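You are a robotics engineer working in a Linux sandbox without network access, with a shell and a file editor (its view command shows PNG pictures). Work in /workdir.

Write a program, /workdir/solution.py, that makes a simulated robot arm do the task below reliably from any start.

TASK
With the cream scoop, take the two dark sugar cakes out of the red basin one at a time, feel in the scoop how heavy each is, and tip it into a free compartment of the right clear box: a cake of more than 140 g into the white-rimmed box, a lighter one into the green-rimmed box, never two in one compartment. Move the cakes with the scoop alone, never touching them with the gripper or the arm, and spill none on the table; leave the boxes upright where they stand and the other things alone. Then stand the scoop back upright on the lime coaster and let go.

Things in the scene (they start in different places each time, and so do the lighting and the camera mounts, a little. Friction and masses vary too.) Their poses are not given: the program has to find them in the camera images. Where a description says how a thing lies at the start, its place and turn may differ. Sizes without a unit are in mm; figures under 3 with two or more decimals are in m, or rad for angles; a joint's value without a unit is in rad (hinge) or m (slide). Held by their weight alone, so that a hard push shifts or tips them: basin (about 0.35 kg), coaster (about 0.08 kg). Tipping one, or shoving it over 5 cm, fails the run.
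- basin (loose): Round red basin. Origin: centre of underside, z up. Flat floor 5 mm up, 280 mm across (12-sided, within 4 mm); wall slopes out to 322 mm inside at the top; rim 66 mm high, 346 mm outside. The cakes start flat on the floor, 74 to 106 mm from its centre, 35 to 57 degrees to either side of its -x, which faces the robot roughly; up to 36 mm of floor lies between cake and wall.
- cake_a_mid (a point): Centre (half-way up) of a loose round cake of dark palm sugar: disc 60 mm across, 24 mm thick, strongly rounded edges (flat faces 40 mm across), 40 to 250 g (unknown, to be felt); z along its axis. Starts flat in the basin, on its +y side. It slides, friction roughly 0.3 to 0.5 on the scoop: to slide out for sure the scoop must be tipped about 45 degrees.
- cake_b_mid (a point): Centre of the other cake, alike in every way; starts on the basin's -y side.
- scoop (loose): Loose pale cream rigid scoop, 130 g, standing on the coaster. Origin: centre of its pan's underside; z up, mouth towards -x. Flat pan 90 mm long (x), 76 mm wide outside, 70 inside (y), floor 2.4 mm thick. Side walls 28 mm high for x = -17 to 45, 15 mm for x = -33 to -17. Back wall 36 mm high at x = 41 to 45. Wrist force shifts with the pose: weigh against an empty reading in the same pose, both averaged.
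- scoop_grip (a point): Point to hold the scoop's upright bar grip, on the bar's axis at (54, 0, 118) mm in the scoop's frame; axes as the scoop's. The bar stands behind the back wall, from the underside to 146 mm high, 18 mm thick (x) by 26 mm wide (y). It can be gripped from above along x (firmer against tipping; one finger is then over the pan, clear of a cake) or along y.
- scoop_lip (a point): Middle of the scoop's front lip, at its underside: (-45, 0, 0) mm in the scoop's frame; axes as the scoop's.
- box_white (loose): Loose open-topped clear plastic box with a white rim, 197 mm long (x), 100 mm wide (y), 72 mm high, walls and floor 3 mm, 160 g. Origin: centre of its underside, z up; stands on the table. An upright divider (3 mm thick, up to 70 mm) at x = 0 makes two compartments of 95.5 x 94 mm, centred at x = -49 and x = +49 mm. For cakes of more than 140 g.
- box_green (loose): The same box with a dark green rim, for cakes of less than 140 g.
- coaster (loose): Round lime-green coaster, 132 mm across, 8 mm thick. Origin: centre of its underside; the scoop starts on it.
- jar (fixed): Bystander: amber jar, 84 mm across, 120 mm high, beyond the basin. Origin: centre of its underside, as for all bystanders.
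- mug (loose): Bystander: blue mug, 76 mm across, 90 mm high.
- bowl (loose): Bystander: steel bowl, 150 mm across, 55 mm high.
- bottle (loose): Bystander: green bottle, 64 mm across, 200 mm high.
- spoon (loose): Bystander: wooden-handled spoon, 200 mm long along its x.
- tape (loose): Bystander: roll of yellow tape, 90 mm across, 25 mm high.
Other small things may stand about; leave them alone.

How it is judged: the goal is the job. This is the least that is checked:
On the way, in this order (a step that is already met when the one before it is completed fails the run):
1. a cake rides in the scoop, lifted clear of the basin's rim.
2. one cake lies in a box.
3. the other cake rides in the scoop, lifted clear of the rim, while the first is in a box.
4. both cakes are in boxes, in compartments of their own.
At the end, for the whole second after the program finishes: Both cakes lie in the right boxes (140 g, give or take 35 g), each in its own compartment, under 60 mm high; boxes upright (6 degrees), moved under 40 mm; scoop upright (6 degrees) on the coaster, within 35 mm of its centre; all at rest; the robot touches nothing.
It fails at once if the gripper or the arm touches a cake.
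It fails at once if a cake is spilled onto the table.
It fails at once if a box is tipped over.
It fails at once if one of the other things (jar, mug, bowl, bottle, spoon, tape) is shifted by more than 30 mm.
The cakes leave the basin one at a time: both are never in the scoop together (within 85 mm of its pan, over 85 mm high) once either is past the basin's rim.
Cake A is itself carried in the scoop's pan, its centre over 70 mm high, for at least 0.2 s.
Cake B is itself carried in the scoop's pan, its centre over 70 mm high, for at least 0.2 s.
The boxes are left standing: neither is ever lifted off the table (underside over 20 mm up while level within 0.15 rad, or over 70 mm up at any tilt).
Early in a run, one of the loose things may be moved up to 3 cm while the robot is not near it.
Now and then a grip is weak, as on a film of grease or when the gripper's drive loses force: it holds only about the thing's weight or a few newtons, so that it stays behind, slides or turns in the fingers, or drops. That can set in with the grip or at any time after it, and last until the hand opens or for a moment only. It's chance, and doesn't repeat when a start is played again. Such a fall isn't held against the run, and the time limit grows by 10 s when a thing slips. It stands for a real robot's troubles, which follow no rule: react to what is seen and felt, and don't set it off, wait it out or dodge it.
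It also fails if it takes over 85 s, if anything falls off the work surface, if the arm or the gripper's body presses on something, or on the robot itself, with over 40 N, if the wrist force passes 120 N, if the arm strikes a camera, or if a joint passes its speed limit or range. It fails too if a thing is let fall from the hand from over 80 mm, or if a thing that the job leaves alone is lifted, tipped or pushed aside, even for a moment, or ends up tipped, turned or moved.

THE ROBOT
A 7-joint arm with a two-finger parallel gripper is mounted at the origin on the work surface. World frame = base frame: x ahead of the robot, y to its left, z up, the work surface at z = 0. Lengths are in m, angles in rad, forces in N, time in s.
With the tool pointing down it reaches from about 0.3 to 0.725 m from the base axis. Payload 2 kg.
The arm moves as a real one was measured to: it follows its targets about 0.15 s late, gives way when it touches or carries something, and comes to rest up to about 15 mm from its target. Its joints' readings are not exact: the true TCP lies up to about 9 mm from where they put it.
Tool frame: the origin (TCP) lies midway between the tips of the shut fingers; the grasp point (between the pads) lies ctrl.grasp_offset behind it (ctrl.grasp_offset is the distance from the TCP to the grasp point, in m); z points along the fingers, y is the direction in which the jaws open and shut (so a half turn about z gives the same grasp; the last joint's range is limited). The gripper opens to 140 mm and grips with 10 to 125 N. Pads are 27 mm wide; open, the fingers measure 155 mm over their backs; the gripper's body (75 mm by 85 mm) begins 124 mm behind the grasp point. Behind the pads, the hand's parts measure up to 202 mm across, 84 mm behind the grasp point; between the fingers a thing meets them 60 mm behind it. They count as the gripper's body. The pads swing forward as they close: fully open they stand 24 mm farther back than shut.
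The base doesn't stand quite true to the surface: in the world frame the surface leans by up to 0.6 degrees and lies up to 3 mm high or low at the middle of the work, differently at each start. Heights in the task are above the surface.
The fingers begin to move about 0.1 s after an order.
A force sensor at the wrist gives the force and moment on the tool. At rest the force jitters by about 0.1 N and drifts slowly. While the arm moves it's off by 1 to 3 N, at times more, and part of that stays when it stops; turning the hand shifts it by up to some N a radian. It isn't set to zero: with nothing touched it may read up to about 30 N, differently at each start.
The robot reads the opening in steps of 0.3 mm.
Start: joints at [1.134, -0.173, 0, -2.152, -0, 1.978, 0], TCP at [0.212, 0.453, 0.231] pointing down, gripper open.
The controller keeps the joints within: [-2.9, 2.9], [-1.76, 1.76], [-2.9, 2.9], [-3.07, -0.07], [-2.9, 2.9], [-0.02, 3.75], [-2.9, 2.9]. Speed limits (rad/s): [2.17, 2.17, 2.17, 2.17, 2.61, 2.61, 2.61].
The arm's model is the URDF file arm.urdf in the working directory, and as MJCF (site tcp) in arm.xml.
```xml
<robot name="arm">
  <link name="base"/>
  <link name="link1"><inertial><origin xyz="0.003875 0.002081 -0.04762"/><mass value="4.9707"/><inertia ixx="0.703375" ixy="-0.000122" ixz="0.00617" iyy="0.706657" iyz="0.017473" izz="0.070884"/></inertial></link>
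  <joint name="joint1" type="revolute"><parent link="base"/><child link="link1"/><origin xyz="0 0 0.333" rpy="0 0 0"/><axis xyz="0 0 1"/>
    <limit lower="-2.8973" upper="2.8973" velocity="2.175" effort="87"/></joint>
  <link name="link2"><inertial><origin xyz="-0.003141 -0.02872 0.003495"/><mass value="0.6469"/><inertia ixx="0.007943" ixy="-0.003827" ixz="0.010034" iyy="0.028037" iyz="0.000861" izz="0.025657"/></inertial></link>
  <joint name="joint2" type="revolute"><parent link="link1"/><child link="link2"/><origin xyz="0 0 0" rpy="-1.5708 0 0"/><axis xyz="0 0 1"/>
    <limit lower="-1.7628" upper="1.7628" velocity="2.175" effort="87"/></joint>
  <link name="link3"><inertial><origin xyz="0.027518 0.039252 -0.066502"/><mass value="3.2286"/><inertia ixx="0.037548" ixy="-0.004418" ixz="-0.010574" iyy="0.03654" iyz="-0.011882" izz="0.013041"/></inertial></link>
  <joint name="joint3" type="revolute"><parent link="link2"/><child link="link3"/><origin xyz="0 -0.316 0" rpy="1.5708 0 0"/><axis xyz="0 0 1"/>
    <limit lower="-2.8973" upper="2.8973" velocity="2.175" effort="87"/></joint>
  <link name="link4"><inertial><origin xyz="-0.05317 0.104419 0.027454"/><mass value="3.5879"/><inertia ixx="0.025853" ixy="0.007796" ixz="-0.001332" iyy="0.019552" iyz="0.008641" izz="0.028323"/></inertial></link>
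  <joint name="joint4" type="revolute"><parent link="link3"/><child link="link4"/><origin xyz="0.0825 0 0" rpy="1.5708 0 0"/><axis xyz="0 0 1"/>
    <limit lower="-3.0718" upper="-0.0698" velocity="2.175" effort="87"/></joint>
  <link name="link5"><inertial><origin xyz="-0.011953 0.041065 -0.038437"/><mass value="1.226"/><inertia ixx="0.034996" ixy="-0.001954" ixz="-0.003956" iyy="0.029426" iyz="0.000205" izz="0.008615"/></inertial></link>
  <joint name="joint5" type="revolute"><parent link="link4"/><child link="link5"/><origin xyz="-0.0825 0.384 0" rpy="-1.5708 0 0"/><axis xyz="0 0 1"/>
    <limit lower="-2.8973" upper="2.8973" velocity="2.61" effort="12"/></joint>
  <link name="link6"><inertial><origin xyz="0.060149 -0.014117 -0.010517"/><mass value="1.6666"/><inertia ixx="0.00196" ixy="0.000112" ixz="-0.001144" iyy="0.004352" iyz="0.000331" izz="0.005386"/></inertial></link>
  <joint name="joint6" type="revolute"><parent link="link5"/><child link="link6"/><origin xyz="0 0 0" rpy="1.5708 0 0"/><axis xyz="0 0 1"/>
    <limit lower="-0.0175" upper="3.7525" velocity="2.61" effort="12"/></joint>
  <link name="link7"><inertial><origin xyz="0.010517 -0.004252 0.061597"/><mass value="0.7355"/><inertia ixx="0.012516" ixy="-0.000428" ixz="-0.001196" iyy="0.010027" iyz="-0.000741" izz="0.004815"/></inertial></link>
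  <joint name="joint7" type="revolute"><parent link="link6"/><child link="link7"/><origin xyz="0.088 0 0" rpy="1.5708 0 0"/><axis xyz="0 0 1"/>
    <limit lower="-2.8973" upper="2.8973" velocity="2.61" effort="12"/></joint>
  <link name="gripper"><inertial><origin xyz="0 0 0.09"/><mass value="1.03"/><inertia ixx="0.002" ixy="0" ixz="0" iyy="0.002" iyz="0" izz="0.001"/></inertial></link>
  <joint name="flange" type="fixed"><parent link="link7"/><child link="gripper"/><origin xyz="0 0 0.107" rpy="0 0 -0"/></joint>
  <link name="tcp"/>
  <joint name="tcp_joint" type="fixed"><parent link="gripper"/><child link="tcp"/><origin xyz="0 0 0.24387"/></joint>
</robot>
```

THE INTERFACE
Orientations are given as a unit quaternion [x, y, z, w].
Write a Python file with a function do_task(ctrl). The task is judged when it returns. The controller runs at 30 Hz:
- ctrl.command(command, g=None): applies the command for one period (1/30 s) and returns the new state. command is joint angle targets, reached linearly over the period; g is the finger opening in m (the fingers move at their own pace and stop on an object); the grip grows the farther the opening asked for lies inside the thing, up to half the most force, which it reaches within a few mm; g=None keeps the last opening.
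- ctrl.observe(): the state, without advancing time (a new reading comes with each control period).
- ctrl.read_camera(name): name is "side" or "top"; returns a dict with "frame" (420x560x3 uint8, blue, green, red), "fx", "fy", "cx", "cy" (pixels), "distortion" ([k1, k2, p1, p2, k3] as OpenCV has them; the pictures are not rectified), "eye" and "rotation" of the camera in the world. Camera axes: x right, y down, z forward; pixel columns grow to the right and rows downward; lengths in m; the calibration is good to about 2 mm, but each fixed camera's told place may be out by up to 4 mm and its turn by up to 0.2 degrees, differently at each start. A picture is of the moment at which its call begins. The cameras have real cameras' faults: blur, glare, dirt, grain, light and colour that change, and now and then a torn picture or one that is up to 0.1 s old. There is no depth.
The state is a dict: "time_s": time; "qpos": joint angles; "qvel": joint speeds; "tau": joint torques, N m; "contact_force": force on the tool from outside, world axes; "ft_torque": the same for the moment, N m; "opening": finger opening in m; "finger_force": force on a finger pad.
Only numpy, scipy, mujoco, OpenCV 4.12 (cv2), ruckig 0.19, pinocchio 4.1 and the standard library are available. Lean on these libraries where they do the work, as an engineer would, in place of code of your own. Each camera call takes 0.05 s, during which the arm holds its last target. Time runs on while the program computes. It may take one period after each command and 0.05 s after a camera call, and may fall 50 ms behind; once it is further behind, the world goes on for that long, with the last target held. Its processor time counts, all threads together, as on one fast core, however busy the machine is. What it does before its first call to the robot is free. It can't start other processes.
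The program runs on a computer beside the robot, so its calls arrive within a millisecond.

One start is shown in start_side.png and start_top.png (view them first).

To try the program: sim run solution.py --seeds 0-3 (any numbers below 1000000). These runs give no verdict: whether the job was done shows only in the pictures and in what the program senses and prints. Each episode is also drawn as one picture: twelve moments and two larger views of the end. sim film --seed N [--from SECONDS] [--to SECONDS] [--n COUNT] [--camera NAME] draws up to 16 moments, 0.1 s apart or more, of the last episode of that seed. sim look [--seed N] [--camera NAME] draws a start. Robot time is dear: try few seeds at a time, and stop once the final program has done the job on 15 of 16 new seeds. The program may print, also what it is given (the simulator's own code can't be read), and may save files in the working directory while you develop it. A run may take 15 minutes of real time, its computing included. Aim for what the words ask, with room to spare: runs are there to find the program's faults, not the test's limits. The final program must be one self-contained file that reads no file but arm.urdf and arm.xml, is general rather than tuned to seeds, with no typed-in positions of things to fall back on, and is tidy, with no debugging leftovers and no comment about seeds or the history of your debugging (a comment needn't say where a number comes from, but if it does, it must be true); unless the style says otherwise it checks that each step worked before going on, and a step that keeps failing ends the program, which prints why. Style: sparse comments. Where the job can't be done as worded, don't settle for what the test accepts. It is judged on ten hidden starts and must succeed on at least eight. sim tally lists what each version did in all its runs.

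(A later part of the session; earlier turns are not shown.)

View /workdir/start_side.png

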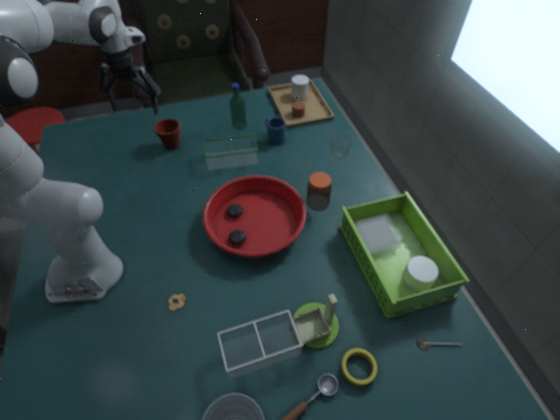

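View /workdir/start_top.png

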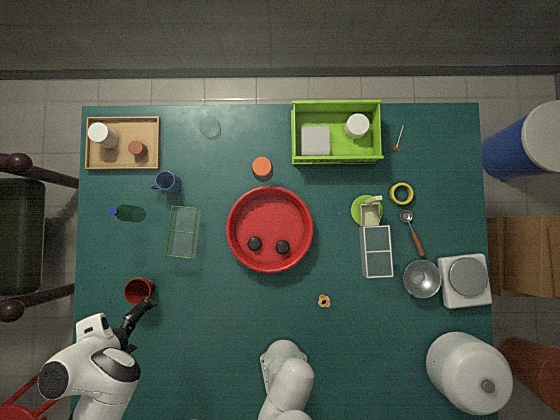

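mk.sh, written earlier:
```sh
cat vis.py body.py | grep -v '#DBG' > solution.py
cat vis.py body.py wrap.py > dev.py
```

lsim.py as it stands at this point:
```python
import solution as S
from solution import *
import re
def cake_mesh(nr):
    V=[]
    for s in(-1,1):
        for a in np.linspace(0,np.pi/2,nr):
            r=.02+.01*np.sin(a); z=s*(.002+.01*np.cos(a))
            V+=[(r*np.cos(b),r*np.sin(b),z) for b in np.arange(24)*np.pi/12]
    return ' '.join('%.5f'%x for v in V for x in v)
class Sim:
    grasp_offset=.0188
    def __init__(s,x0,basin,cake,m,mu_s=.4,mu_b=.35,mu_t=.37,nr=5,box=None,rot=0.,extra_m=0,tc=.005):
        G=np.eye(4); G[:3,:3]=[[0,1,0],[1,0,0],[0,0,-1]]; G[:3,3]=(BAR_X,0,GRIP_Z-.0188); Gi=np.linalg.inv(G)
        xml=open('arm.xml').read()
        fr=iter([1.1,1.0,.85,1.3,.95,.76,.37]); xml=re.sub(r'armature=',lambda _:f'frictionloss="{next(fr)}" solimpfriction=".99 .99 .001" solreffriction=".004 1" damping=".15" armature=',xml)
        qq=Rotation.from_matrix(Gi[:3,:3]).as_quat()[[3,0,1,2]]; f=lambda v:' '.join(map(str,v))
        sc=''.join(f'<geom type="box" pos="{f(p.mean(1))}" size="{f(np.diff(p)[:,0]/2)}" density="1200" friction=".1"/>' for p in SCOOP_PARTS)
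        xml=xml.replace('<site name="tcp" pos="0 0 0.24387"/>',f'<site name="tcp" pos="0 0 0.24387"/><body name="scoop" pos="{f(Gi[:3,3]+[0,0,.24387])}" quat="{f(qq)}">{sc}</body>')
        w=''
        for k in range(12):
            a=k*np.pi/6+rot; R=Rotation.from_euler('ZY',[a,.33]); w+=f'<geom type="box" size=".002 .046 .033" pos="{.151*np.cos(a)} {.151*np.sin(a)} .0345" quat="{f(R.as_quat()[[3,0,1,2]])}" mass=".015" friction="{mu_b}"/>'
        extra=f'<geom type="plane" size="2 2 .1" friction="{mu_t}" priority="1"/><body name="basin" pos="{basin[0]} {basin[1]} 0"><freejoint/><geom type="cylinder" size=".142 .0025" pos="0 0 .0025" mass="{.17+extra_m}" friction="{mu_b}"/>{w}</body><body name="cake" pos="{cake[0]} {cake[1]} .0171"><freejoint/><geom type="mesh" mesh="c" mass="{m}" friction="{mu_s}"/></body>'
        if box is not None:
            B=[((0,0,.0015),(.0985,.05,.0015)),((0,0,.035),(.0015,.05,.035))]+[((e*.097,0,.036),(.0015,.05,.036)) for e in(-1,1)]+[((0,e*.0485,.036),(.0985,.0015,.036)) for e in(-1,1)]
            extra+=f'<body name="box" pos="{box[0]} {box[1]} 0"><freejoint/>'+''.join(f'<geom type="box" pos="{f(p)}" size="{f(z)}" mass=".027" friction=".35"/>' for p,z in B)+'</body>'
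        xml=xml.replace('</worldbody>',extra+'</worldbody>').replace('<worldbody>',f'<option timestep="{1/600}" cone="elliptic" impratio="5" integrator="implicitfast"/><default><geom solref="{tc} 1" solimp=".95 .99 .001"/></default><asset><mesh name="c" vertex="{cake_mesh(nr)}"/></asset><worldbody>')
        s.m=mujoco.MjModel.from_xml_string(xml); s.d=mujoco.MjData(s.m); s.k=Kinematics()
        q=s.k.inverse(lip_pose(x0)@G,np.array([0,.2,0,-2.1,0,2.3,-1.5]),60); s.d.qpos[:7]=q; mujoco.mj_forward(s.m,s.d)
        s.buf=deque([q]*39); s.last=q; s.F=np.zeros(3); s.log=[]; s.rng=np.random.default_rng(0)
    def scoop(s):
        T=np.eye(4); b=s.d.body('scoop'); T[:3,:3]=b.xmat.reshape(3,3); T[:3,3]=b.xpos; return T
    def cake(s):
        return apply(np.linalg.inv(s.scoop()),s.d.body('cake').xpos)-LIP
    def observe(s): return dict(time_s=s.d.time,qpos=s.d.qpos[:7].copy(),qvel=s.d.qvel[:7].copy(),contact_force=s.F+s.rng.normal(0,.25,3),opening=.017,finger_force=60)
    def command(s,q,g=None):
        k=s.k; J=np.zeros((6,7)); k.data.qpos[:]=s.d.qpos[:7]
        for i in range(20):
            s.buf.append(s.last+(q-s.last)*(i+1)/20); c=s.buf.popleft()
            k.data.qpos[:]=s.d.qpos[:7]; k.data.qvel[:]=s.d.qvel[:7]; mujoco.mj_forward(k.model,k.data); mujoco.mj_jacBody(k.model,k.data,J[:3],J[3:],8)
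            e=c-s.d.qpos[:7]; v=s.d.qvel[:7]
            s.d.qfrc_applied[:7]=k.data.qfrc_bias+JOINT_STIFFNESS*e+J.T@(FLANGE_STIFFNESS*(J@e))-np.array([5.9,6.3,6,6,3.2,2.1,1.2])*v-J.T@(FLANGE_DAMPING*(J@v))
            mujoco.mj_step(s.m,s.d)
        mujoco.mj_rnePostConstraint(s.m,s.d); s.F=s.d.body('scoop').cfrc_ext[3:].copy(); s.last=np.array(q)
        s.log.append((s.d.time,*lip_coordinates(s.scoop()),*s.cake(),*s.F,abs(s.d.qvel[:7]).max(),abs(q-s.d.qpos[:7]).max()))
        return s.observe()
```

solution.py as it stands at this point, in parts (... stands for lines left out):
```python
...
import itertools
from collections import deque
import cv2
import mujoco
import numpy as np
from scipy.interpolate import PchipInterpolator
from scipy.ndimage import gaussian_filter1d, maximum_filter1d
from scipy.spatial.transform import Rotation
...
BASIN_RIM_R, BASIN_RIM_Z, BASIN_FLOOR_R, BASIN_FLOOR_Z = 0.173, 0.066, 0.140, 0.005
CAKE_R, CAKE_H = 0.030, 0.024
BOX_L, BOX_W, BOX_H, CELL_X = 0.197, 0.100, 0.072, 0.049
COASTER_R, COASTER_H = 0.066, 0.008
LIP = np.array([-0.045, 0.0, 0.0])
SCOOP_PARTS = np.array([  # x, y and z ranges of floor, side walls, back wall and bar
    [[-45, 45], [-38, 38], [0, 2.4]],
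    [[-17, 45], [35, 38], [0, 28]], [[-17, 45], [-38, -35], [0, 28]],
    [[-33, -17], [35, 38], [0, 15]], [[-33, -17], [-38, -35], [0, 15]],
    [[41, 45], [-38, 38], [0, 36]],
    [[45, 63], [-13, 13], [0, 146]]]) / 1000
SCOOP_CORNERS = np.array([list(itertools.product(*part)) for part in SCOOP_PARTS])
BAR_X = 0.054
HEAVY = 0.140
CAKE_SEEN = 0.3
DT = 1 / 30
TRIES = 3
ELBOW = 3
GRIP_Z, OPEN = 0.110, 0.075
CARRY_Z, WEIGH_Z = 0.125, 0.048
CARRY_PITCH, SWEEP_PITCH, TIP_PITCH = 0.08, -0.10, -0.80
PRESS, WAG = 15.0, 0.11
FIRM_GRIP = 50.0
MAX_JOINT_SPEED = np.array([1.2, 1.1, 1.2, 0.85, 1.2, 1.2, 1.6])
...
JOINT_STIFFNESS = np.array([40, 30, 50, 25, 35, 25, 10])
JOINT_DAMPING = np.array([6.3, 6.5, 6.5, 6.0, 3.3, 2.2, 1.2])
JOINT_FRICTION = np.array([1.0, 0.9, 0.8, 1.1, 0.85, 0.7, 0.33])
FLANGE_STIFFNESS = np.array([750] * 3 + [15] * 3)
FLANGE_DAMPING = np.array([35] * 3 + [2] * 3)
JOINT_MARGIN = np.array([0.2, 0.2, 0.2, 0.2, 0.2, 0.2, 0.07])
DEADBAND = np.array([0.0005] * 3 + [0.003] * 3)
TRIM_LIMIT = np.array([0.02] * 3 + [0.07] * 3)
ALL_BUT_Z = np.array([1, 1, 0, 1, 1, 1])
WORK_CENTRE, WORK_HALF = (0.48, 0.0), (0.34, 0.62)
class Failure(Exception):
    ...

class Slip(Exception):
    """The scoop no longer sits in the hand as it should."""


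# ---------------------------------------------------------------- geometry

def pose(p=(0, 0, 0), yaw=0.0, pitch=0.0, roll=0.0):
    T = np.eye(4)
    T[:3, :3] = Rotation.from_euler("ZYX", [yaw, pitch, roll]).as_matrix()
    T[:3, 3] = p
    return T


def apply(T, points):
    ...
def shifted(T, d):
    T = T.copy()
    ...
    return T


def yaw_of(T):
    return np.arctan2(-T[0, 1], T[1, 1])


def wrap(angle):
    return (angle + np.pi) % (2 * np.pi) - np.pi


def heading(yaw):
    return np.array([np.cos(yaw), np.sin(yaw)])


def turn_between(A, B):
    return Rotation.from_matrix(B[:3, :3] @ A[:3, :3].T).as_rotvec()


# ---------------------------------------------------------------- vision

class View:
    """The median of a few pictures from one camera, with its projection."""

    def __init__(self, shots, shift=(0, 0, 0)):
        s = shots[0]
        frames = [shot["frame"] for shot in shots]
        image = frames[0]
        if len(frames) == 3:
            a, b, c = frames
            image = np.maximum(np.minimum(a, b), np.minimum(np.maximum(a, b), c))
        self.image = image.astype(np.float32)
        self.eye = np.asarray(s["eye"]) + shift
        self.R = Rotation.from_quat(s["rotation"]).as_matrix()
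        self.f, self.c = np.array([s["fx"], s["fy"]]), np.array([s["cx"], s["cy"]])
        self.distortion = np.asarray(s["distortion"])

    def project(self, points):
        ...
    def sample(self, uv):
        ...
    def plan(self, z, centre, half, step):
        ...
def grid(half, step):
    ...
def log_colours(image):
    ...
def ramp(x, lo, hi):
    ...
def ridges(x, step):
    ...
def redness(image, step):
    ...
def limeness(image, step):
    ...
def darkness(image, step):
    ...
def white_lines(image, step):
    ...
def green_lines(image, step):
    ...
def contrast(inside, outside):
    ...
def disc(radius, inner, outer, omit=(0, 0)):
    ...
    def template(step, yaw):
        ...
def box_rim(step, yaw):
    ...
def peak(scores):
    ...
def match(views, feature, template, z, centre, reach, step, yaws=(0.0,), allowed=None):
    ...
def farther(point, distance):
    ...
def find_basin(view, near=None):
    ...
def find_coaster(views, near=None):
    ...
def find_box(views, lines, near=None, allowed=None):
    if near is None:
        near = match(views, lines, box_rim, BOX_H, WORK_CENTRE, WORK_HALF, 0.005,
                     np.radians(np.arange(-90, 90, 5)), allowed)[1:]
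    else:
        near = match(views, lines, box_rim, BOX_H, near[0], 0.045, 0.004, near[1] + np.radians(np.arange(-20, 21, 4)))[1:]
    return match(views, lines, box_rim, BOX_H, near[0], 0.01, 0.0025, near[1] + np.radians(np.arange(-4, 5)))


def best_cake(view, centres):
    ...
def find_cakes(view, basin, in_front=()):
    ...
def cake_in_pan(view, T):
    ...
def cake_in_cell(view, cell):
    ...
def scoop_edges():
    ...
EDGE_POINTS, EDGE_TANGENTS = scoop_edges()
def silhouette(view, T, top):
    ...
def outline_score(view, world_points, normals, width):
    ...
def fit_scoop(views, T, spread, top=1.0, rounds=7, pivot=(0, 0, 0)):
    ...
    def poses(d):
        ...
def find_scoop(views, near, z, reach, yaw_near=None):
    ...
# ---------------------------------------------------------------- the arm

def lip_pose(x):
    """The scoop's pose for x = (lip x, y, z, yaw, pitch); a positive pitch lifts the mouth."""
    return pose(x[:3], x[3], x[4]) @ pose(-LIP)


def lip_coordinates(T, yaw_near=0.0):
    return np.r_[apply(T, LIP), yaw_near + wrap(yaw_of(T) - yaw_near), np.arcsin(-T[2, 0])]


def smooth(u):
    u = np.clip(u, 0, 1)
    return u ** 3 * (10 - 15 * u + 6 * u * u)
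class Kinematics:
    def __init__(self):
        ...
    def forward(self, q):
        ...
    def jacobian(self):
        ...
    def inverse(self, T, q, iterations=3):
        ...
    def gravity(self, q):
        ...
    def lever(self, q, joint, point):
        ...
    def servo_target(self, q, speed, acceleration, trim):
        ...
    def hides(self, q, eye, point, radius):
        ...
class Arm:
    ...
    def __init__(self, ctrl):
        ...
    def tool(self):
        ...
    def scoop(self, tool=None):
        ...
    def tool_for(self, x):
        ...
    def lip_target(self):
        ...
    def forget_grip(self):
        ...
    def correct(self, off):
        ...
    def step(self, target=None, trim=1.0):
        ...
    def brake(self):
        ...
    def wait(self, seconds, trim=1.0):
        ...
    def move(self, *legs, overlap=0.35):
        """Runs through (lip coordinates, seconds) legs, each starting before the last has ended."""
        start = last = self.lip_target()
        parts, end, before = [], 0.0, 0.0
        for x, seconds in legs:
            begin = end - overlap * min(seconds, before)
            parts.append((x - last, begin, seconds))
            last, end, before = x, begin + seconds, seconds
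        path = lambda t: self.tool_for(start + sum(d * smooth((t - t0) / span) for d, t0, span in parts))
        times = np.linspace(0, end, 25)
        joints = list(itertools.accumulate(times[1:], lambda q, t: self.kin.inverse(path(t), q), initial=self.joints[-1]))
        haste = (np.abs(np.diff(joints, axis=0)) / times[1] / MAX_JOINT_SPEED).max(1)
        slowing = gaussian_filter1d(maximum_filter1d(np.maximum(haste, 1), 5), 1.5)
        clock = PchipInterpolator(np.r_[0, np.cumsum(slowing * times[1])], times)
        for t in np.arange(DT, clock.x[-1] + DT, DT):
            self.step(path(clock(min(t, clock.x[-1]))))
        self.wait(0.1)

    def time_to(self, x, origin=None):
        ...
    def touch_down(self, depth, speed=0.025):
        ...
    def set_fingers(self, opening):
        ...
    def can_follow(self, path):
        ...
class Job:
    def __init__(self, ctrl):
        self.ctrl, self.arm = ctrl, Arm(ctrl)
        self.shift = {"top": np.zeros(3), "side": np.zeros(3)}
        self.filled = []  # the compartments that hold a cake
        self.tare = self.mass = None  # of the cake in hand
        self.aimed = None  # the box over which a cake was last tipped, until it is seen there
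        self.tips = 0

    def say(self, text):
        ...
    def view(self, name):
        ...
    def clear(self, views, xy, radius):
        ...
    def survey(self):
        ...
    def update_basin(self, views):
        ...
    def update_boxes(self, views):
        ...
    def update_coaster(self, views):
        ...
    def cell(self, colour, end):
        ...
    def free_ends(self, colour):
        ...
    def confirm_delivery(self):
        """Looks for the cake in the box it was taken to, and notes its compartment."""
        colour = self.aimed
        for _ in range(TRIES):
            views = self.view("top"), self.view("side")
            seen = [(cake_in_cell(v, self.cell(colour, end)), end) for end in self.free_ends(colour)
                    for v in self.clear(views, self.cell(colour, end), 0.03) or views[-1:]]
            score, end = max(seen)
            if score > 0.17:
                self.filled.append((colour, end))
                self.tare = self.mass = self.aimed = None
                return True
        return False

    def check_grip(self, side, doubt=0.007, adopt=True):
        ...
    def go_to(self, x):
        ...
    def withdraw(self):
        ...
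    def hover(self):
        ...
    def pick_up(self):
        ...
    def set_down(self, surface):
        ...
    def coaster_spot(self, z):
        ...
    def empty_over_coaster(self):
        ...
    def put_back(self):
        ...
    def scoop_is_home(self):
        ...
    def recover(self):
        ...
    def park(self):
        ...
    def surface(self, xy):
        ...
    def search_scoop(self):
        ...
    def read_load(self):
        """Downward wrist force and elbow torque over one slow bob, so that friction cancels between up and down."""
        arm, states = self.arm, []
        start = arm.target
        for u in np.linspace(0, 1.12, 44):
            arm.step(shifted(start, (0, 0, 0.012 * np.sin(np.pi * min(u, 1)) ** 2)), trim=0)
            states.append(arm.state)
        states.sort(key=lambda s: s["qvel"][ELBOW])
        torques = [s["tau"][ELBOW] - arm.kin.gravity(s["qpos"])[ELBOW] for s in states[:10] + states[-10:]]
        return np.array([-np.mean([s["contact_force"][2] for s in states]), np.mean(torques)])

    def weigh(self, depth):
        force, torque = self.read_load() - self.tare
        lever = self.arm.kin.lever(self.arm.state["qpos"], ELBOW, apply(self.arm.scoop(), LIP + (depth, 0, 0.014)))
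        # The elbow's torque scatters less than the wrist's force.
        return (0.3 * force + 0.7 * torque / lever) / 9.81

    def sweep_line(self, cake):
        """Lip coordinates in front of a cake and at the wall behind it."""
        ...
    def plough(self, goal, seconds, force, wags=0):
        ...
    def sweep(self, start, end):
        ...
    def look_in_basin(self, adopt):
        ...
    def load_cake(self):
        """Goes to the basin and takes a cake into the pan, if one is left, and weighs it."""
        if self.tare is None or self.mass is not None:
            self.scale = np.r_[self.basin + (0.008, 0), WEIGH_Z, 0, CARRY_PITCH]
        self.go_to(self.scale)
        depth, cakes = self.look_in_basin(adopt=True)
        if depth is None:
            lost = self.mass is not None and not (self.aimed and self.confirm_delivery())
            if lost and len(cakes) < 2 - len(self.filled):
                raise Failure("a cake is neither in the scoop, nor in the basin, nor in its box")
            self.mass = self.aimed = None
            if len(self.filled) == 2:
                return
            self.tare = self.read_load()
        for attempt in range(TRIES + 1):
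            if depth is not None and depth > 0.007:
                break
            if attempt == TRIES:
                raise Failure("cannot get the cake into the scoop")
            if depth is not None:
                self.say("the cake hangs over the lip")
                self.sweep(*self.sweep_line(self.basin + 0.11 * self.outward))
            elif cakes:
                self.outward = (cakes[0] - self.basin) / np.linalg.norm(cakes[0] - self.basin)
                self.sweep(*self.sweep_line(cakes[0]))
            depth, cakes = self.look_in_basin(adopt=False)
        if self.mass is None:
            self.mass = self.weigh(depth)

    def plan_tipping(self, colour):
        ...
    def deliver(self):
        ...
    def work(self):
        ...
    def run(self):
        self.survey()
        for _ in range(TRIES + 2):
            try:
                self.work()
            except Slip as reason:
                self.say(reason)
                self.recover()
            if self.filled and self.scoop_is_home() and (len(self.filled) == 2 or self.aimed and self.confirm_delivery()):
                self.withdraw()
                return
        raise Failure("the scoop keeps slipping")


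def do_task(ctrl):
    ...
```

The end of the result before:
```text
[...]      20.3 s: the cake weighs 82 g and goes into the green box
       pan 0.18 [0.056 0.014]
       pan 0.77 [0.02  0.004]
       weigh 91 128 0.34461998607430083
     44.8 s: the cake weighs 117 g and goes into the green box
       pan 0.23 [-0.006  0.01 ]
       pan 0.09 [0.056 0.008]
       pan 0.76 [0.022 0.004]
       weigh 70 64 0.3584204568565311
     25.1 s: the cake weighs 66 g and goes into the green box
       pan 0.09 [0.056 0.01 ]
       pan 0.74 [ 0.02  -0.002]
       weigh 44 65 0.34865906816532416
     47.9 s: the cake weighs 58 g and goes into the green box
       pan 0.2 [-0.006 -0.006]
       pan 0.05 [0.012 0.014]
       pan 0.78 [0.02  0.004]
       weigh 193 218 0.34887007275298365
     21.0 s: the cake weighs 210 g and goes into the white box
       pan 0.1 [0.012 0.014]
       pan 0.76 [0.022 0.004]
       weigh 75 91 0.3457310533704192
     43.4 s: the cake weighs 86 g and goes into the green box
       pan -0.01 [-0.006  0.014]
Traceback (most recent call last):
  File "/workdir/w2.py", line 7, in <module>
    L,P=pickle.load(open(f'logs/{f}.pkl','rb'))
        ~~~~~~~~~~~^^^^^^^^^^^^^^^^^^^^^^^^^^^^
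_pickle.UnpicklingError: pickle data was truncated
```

```bash
cd /workdir && cat > w3.py <<'E'
import sys,pickle
from dev import *
K=Kinematics()
G=np.eye(4); G[:3,:3]=[[0,1,0],[1,0,0],[0,0,-1]]; G[:3,3]=(BAR_X,0,GRIP_Z-.0188)
rows=[];img=np.full((600,1200,3),255,np.uint8)
for f in sys.argv[1:]:
  L,P=pickle.load(open(f'logs/{f}.pkl','rb'))
  X=np.array([lip_coordinates(K.forward(l['qpos'])@np.linalg.inv(G)) for l in L]); z=X[:,2]
  t=np.array([l['time_s'] for l in L]); tare=None
  for i in range(1,len(L)-45):
    if t[i]-t[i-1]>.1 and .035<z[i]<.065 and np.ptp(X[i:i+44,0])<.006 and z[i+22]-z[i]>.004:
      S=L[i:i+44]; r=np.array([l['tau']-K.gravity(l['qpos']) for l in S])[:,3]; qd=np.array([l['qvel'] for l in S]);v=qd[:,3]
      F=-np.mean([l['contact_force'][2] for l in S]); o=np.argsort(v)
      empty=np.mean([l['tau'][1]-K.gravity(l['qpos'])[1] for l in S])>-1.2
      e=[r[np.r_[o[:10],o[-10:]]].mean(), r[np.r_[o[:6],o[-6:]]].mean(),(r[v>.03].mean()+r[v<-.03].mean())/2,r[o[-10:]].mean()]
      for k,(vv,rr) in enumerate(zip(v,r)):
        cv2.circle(img,(int(600+vv*6000),int(300-(rr-r[o[-10:]].mean()+.73)*250)),2,(255,0,0) if empty else (0,0,255),-1)
      lev=K.lever(S[-1]['qpos'],3,apply(K.forward(S[-1]['qpos'])@np.linalg.inv(G),LIP+(.021,0,.014)))
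      m=np.r_[F,np.array(e)/lev]/9.81e-3
      if empty: tare=np.r_[F,e]
      else: rows.append((np.r_[F,e]-tare)/np.r_[1,[lev]*4]/9.81e-3)
R=np.array(rows);print(R.round());d=R[:,1:]-R[:,:1];print(d.mean(0),d.std(0));cv2.imwrite('P.png',img)
E
python w3.py 86304 66432 88640 50016 28032 68064 65824 3104
```

View /workdir/P.png

```text
[[ 59.  58.  67.  55.  52.]
 [220. 204. 209. 198. 185.]
 [ 64.  90.  98.  80.  84.]
 [ 91. 126. 141. 131. 114.]
 [ 70.  64.  59.  58.  54.]
 [ 44.  63.  79.  66.  60.]
 [193. 216. 212. 203. 210.]
 [ 75.  90.  97.  83.  83.]
 [113. 102.  99.  91.  91.]
 [164. 166. 161. 157. 151.]
 [ 61.  74.  63.  67.  64.]
 [190. 179. 185. 172. 183.]
 [ 62.  59.  68.  60.  50.]
 [161. 188. 203. 186. 176.]
 [178. 194. 201. 184. 190.]
 [111. 125. 124. 119. 119.]
 [ 87. 127. 125. 117. 119.]
 [100. 105. 120. 103.  96.]]
[10.563 14.977  4.928  2.096] [15.88  19.071 17.041 17.1  ]
```

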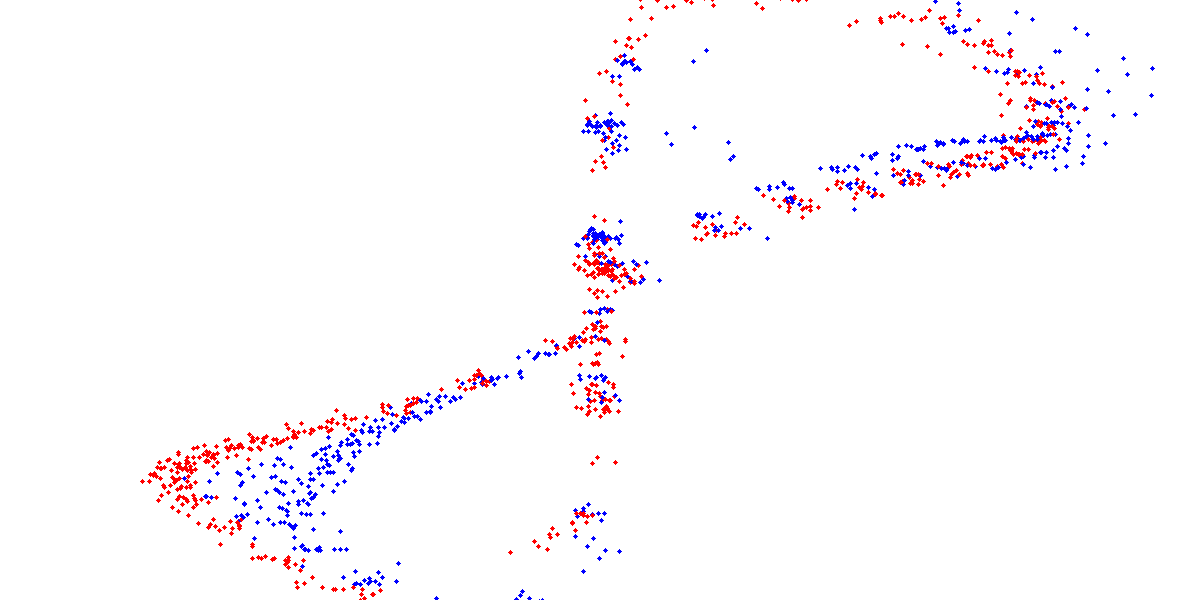

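```bash
cd /workdir && python - <<'E'
def sub(f,pairs):
    s=open(f).read()
    for a,b in pairs:
        assert s.count(a)==1,(a,s.count(a)); s=s.replace(a,b)
    open(f,'w').write(s)
sub('body.py',[
('''        states.sort(key=lambda s: s["qvel"][ELBOW])
        torques = [s["tau"][ELBOW] - arm.kin.gravity(s["qpos"])[ELBOW] for s in states[:10] + states[-10:]]
        return np.array([-np.mean([s["contact_force"][2] for s in states]), np.mean(torques)])
''','''        speeds = np.array([s["qvel"][ELBOW] for s in states])
        torques = np.array([s["tau"][ELBOW] - arm.kin.gravity(s["qpos"])[ELBOW] for s in states])
        up, down = (torques[v >= min(0.03, v.max() / 2, v.max())].mean() for v in (speeds, -speeds))
        return np.array([-np.mean([s["contact_force"][2] for s in states]), (up + down) / 2])
'''.replace("min(0.03, v.max() / 2, v.max())","v.max() - np.ptp(v) / 4")),
('''        # The elbow's torque scatters less than the wrist's force.
        return (0.3 * force + 0.7 * torque / lever) / 9.81
''','''        return (force + torque / lever) / 2 / 9.81
'''),
('''    def weigh(self, depth):
''','''    def weigh(self, depth):
        """The mass in the pan, as the mean of what the wrist and the elbow feel."""
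'''),
('''def lip_coordinates(T, yaw_near=0.0):
    return np.r_[apply(T, LIP), yaw_near + wrap(yaw_of(T) - yaw_near), np.arcsin(-T[2, 0])]''','''def lip_coordinates(T):
    return np.r_[apply(T, LIP), yaw_of(T), np.arcsin(-T[2, 0])]'''),
('''        self.tips = 0
''','''        self.outward = np.array([-1.0, 0.0])  # from the basin's centre towards the cake last swept
        self.tips = 0
'''),
('''        joints = list(itertools.accumulate(times[1:], lambda q, t: self.kin.inverse(path(t), q), initial=self.joints[-1]))
''','''        joints = [self.joints[-1]]
        for t in times[1:]:
            joints.append(self.kin.inverse(path(t), joints[-1]))
'''),
('''            if self.filled and self.scoop_is_home() and (len(self.filled) == 2 or self.aimed and self.confirm_delivery()):
                self.withdraw()
                return
''','''            if self.filled and self.scoop_is_home():
                if len(self.filled) == 2 or self.aimed and self.confirm_delivery():
                    self.withdraw()
                    return
'''),
])
sub('vis.py',[
('''def pose(p=(0, 0, 0), yaw=0.0, pitch=0.0, roll=0.0):''','''def pose(p, yaw=0.0, pitch=0.0):'''),
('''Rotation.from_euler("ZYX", [yaw, pitch, roll])''','''Rotation.from_euler("ZY", [yaw, pitch])'''),
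('''def wrap(angle):
    return (angle + np.pi) % (2 * np.pi) - np.pi


''',''),
('''The median of a few pictures''','''The median of three pictures'''),
('''shots, shift=(0, 0, 0)):''','''shots, shift):'''),
('''        frames = [shot["frame"] for shot in shots]
        image = frames[0]
        if len(frames) == 3:
            a, b, c = frames
            image = np.maximum(np.minimum(a, b), np.minimum(np.maximum(a, b), c))
        self.image = image.astype(np.float32)
''','''        a, b, c = (shot["frame"] for shot in shots)
        self.image = np.maximum(np.minimum(a, b), np.minimum(np.maximum(a, b), c)).astype(np.float32)
'''),
('''        near = match(views, lines, box_rim, BOX_H, near[0], 0.045, 0.004, near[1] + np.radians(np.arange(-20, 21, 4)))[1:]
''','''        near = match(views, lines, box_rim, BOX_H, near[0], 0.045, 0.004,
                     near[1] + np.radians(np.arange(-20, 21, 4)))[1:]
'''),
])
E
sh mk.sh; grep -n "wrap(" solution.py; awk 'length>120' solution.py; sed -i 's/(r\[v>.03\].mean()+r\[v<-.03\].mean())\/2/np.mean([r[w>=w.max()-np.ptp(w)\/4].mean() for w in (v,-v)])/' w3.py; python w3.py 86304 66432 88640 50016 28032 68064 65824 3104 | tail -20
```

```text
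[[ 59.  58.  67.  65.  52.]
 [220. 204. 209. 205. 185.]
 [ 64.  90.  98.  75.  84.]
 [ 91. 126. 141. 124. 114.]
 [ 70.  64.  59.  54.  54.]
 [ 44.  63.  79.  64.  60.]
 [193. 216. 212. 204. 210.]
 [ 75.  90.  97.  71.  83.]
 [113. 102.  99.  97.  91.]
 [164. 166. 161. 159. 151.]
 [ 61.  74.  63.  64.  64.]
 [190. 179. 185. 177. 183.]
 [ 62.  59.  68.  52.  50.]
 [161. 188. 203. 182. 176.]
 [178. 194. 201. 184. 190.]
 [111. 125. 124. 116. 119.]
 [ 87. 127. 125. 117. 119.]
 [100. 105. 120.  90.  96.]]
[10.563 14.977  3.313  2.096] [15.88  19.071 15.082 17.1  ]
```

```bash
cd /workdir && python - <<'E'
s=open('body.py').read()
for a,b in [('self.outward = np.array([-1.0, 0.0])  #','self.outward = None  #'),
('''        if depth is None:
            lost =''','''        if depth is None or self.tare is None:
            lost ='''),
('''            self.mass = self.aimed = None
            if len(self.filled) == 2:''','''            depth = self.mass = self.aimed = None
            if len(self.filled) == 2:''')]:
    assert s.count(a)==1,a; s=s.replace(a,b)
open('body.py','w').write(s)
E
sh mk.sh; python -c "import solution"; sim run solution.py --seeds 100-103 2>&1 | tee s1.txt
```

```text
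seed 100: ran (61.43 s, 0.55 s of it while the program computed)
  peaks (forces smoothed over 0.04 s; joint_speed as a share of its limit): {'wrist_N': 16.84, 'joint_speed': 0.61}
  printed:
     21.0 s: the cake weighs 161 g and goes into the white box
     45.8 s: the cake weighs 125 g and goes into the green box
     59.7 s: done
seed 101: ran (59.34 s, 0.53 s of it while the program computed)
  peaks (forces smoothed over 0.04 s; joint_speed as a share of its limit): {'wrist_N': 16.78, 'joint_speed': 0.61}
  printed:
     20.7 s: the cake weighs 99 g and goes into the green box
     43.3 s: the cake weighs 135 g and goes into the green box
     57.6 s: done
seed 102: ran (60.52 s, 0.47 s of it while the program computed)
  peaks (forces smoothed over 0.04 s; joint_speed as a share of its limit): {'wrist_N': 16.42, 'joint_speed': 0.61}
  printed:
     20.5 s: the cake weighs 243 g and goes into the white box
     45.3 s: the cake weighs 54 g and goes into the green box
     58.8 s: done
seed 103: ran (60.05 s, 0.47 s of it while the program computed)
  peaks (forces smoothed over 0.04 s; joint_speed as a share of its limit): {'wrist_N': 17.4, 'joint_speed': 0.61}
  printed:
     20.6 s: the cake weighs 234 g and goes into the white box
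     44.9 s: the cake weighs 86 g and goes into the green box
     58.3 s: done
seed 100 drawn, picture: /workdir/pics/film_47_100.png
seed 101 drawn, picture: /workdir/pics/film_47_101.png
seed 102 drawn, picture: /workdir/pics/film_47_102.png
seed 103 drawn, picture: /workdir/pics/film_47_103.png
4 run
```

```bash
cd /workdir && cat > e.py <<'E'
import cv2,numpy as np,sys,glob,os
ims=[cv2.imread(max(glob.glob(f'pics/film_*_{s}.png'),key=os.path.getmtime))[675:] for s in sys.argv[1:]]
cv2.imwrite('E.png',np.vstack(ims))
E
python e.py 100 101 102 103
```

View /workdir/E.png

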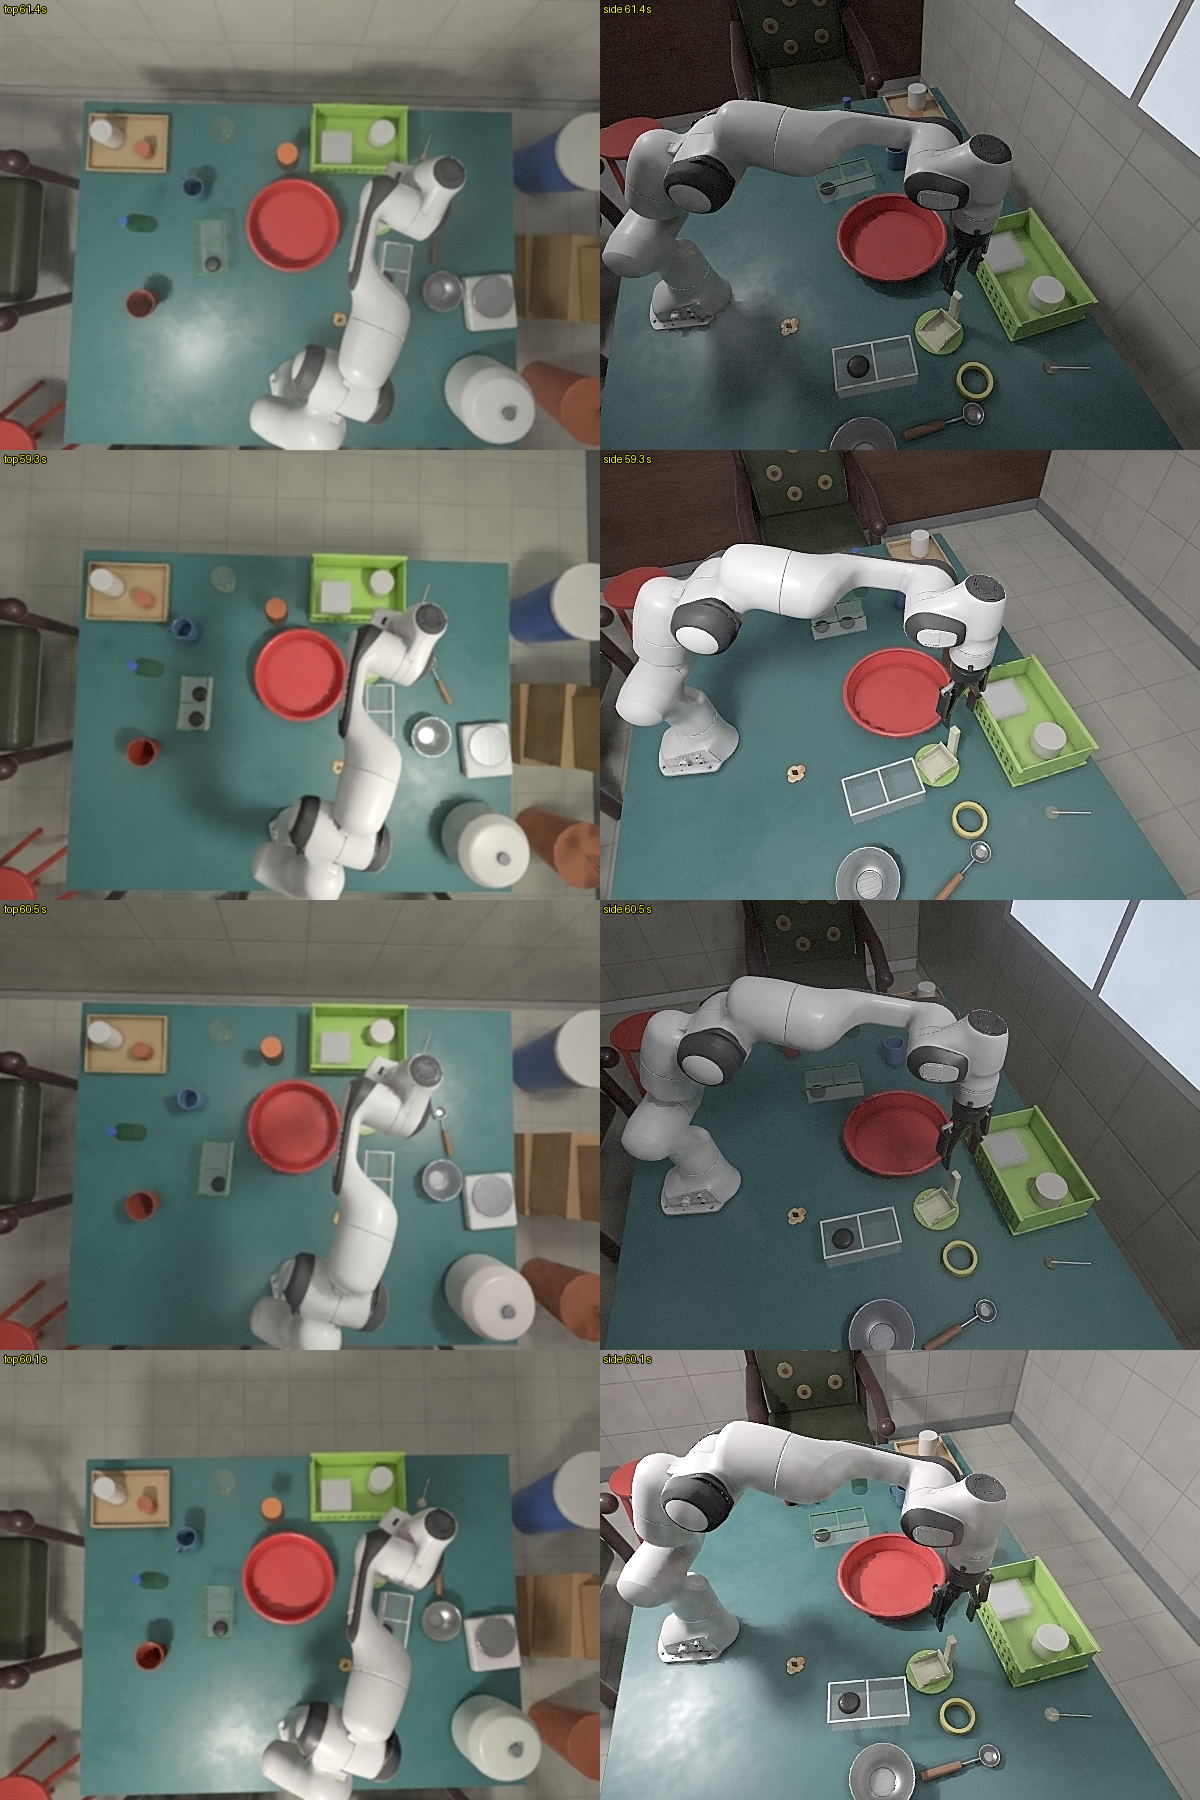

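```bash
cd /workdir && sim run solution.py --seeds 104-107 2>&1 | tee s2.txt | grep -v drawn; python e.py 104 105 106 107
```

View /workdir/E.png

```text
seed 104: ran (59.02 s, 0.5 s of it while the program computed)
  peaks (forces smoothed over 0.04 s; joint_speed as a share of its limit): {'wrist_N': 17.13, 'joint_speed': 0.58}
  printed:
     20.1 s: the cake weighs 240 g and goes into the white box
     42.5 s: the cake weighs 106 g and goes into the green box
     57.3 s: done
seed 105: ran (61.44 s, 1.56 s of it while the program computed)
  peaks (forces smoothed over 0.04 s; joint_speed as a share of its limit): {'wrist_N': 17.55, 'joint_speed': 0.61}
  printed:
     20.4 s: the cake weighs 232 g and goes into the white box
     42.6 s: the cake weighs 163 g and goes into the white box
     58.5 s: done
seed 106: ran (62.09 s, 0.51 s of it while the program computed)
  peaks (forces smoothed over 0.04 s; joint_speed as a share of its limit): {'wrist_N': 17.2, 'joint_speed': 0.61}
  printed:
     20.3 s: the cake weighs 76 g and goes into the green box
     44.9 s: the cake weighs 127 g and goes into the green box
     60.3 s: done
seed 107: ran (65.38 s, 0.47 s of it while the program computed)
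  peaks (forces smoothed over 0.04 s; joint_speed as a share of its limit): {'wrist_N': 16.49, 'joint_speed': 0.62}
  printed:
      6.3 s: the grip has lost its force
     25.7 s: the cake weighs 144 g and goes into the white box
     49.8 s: the cake weighs 98 g and goes into the green box
     63.6 s: done
4 run
```

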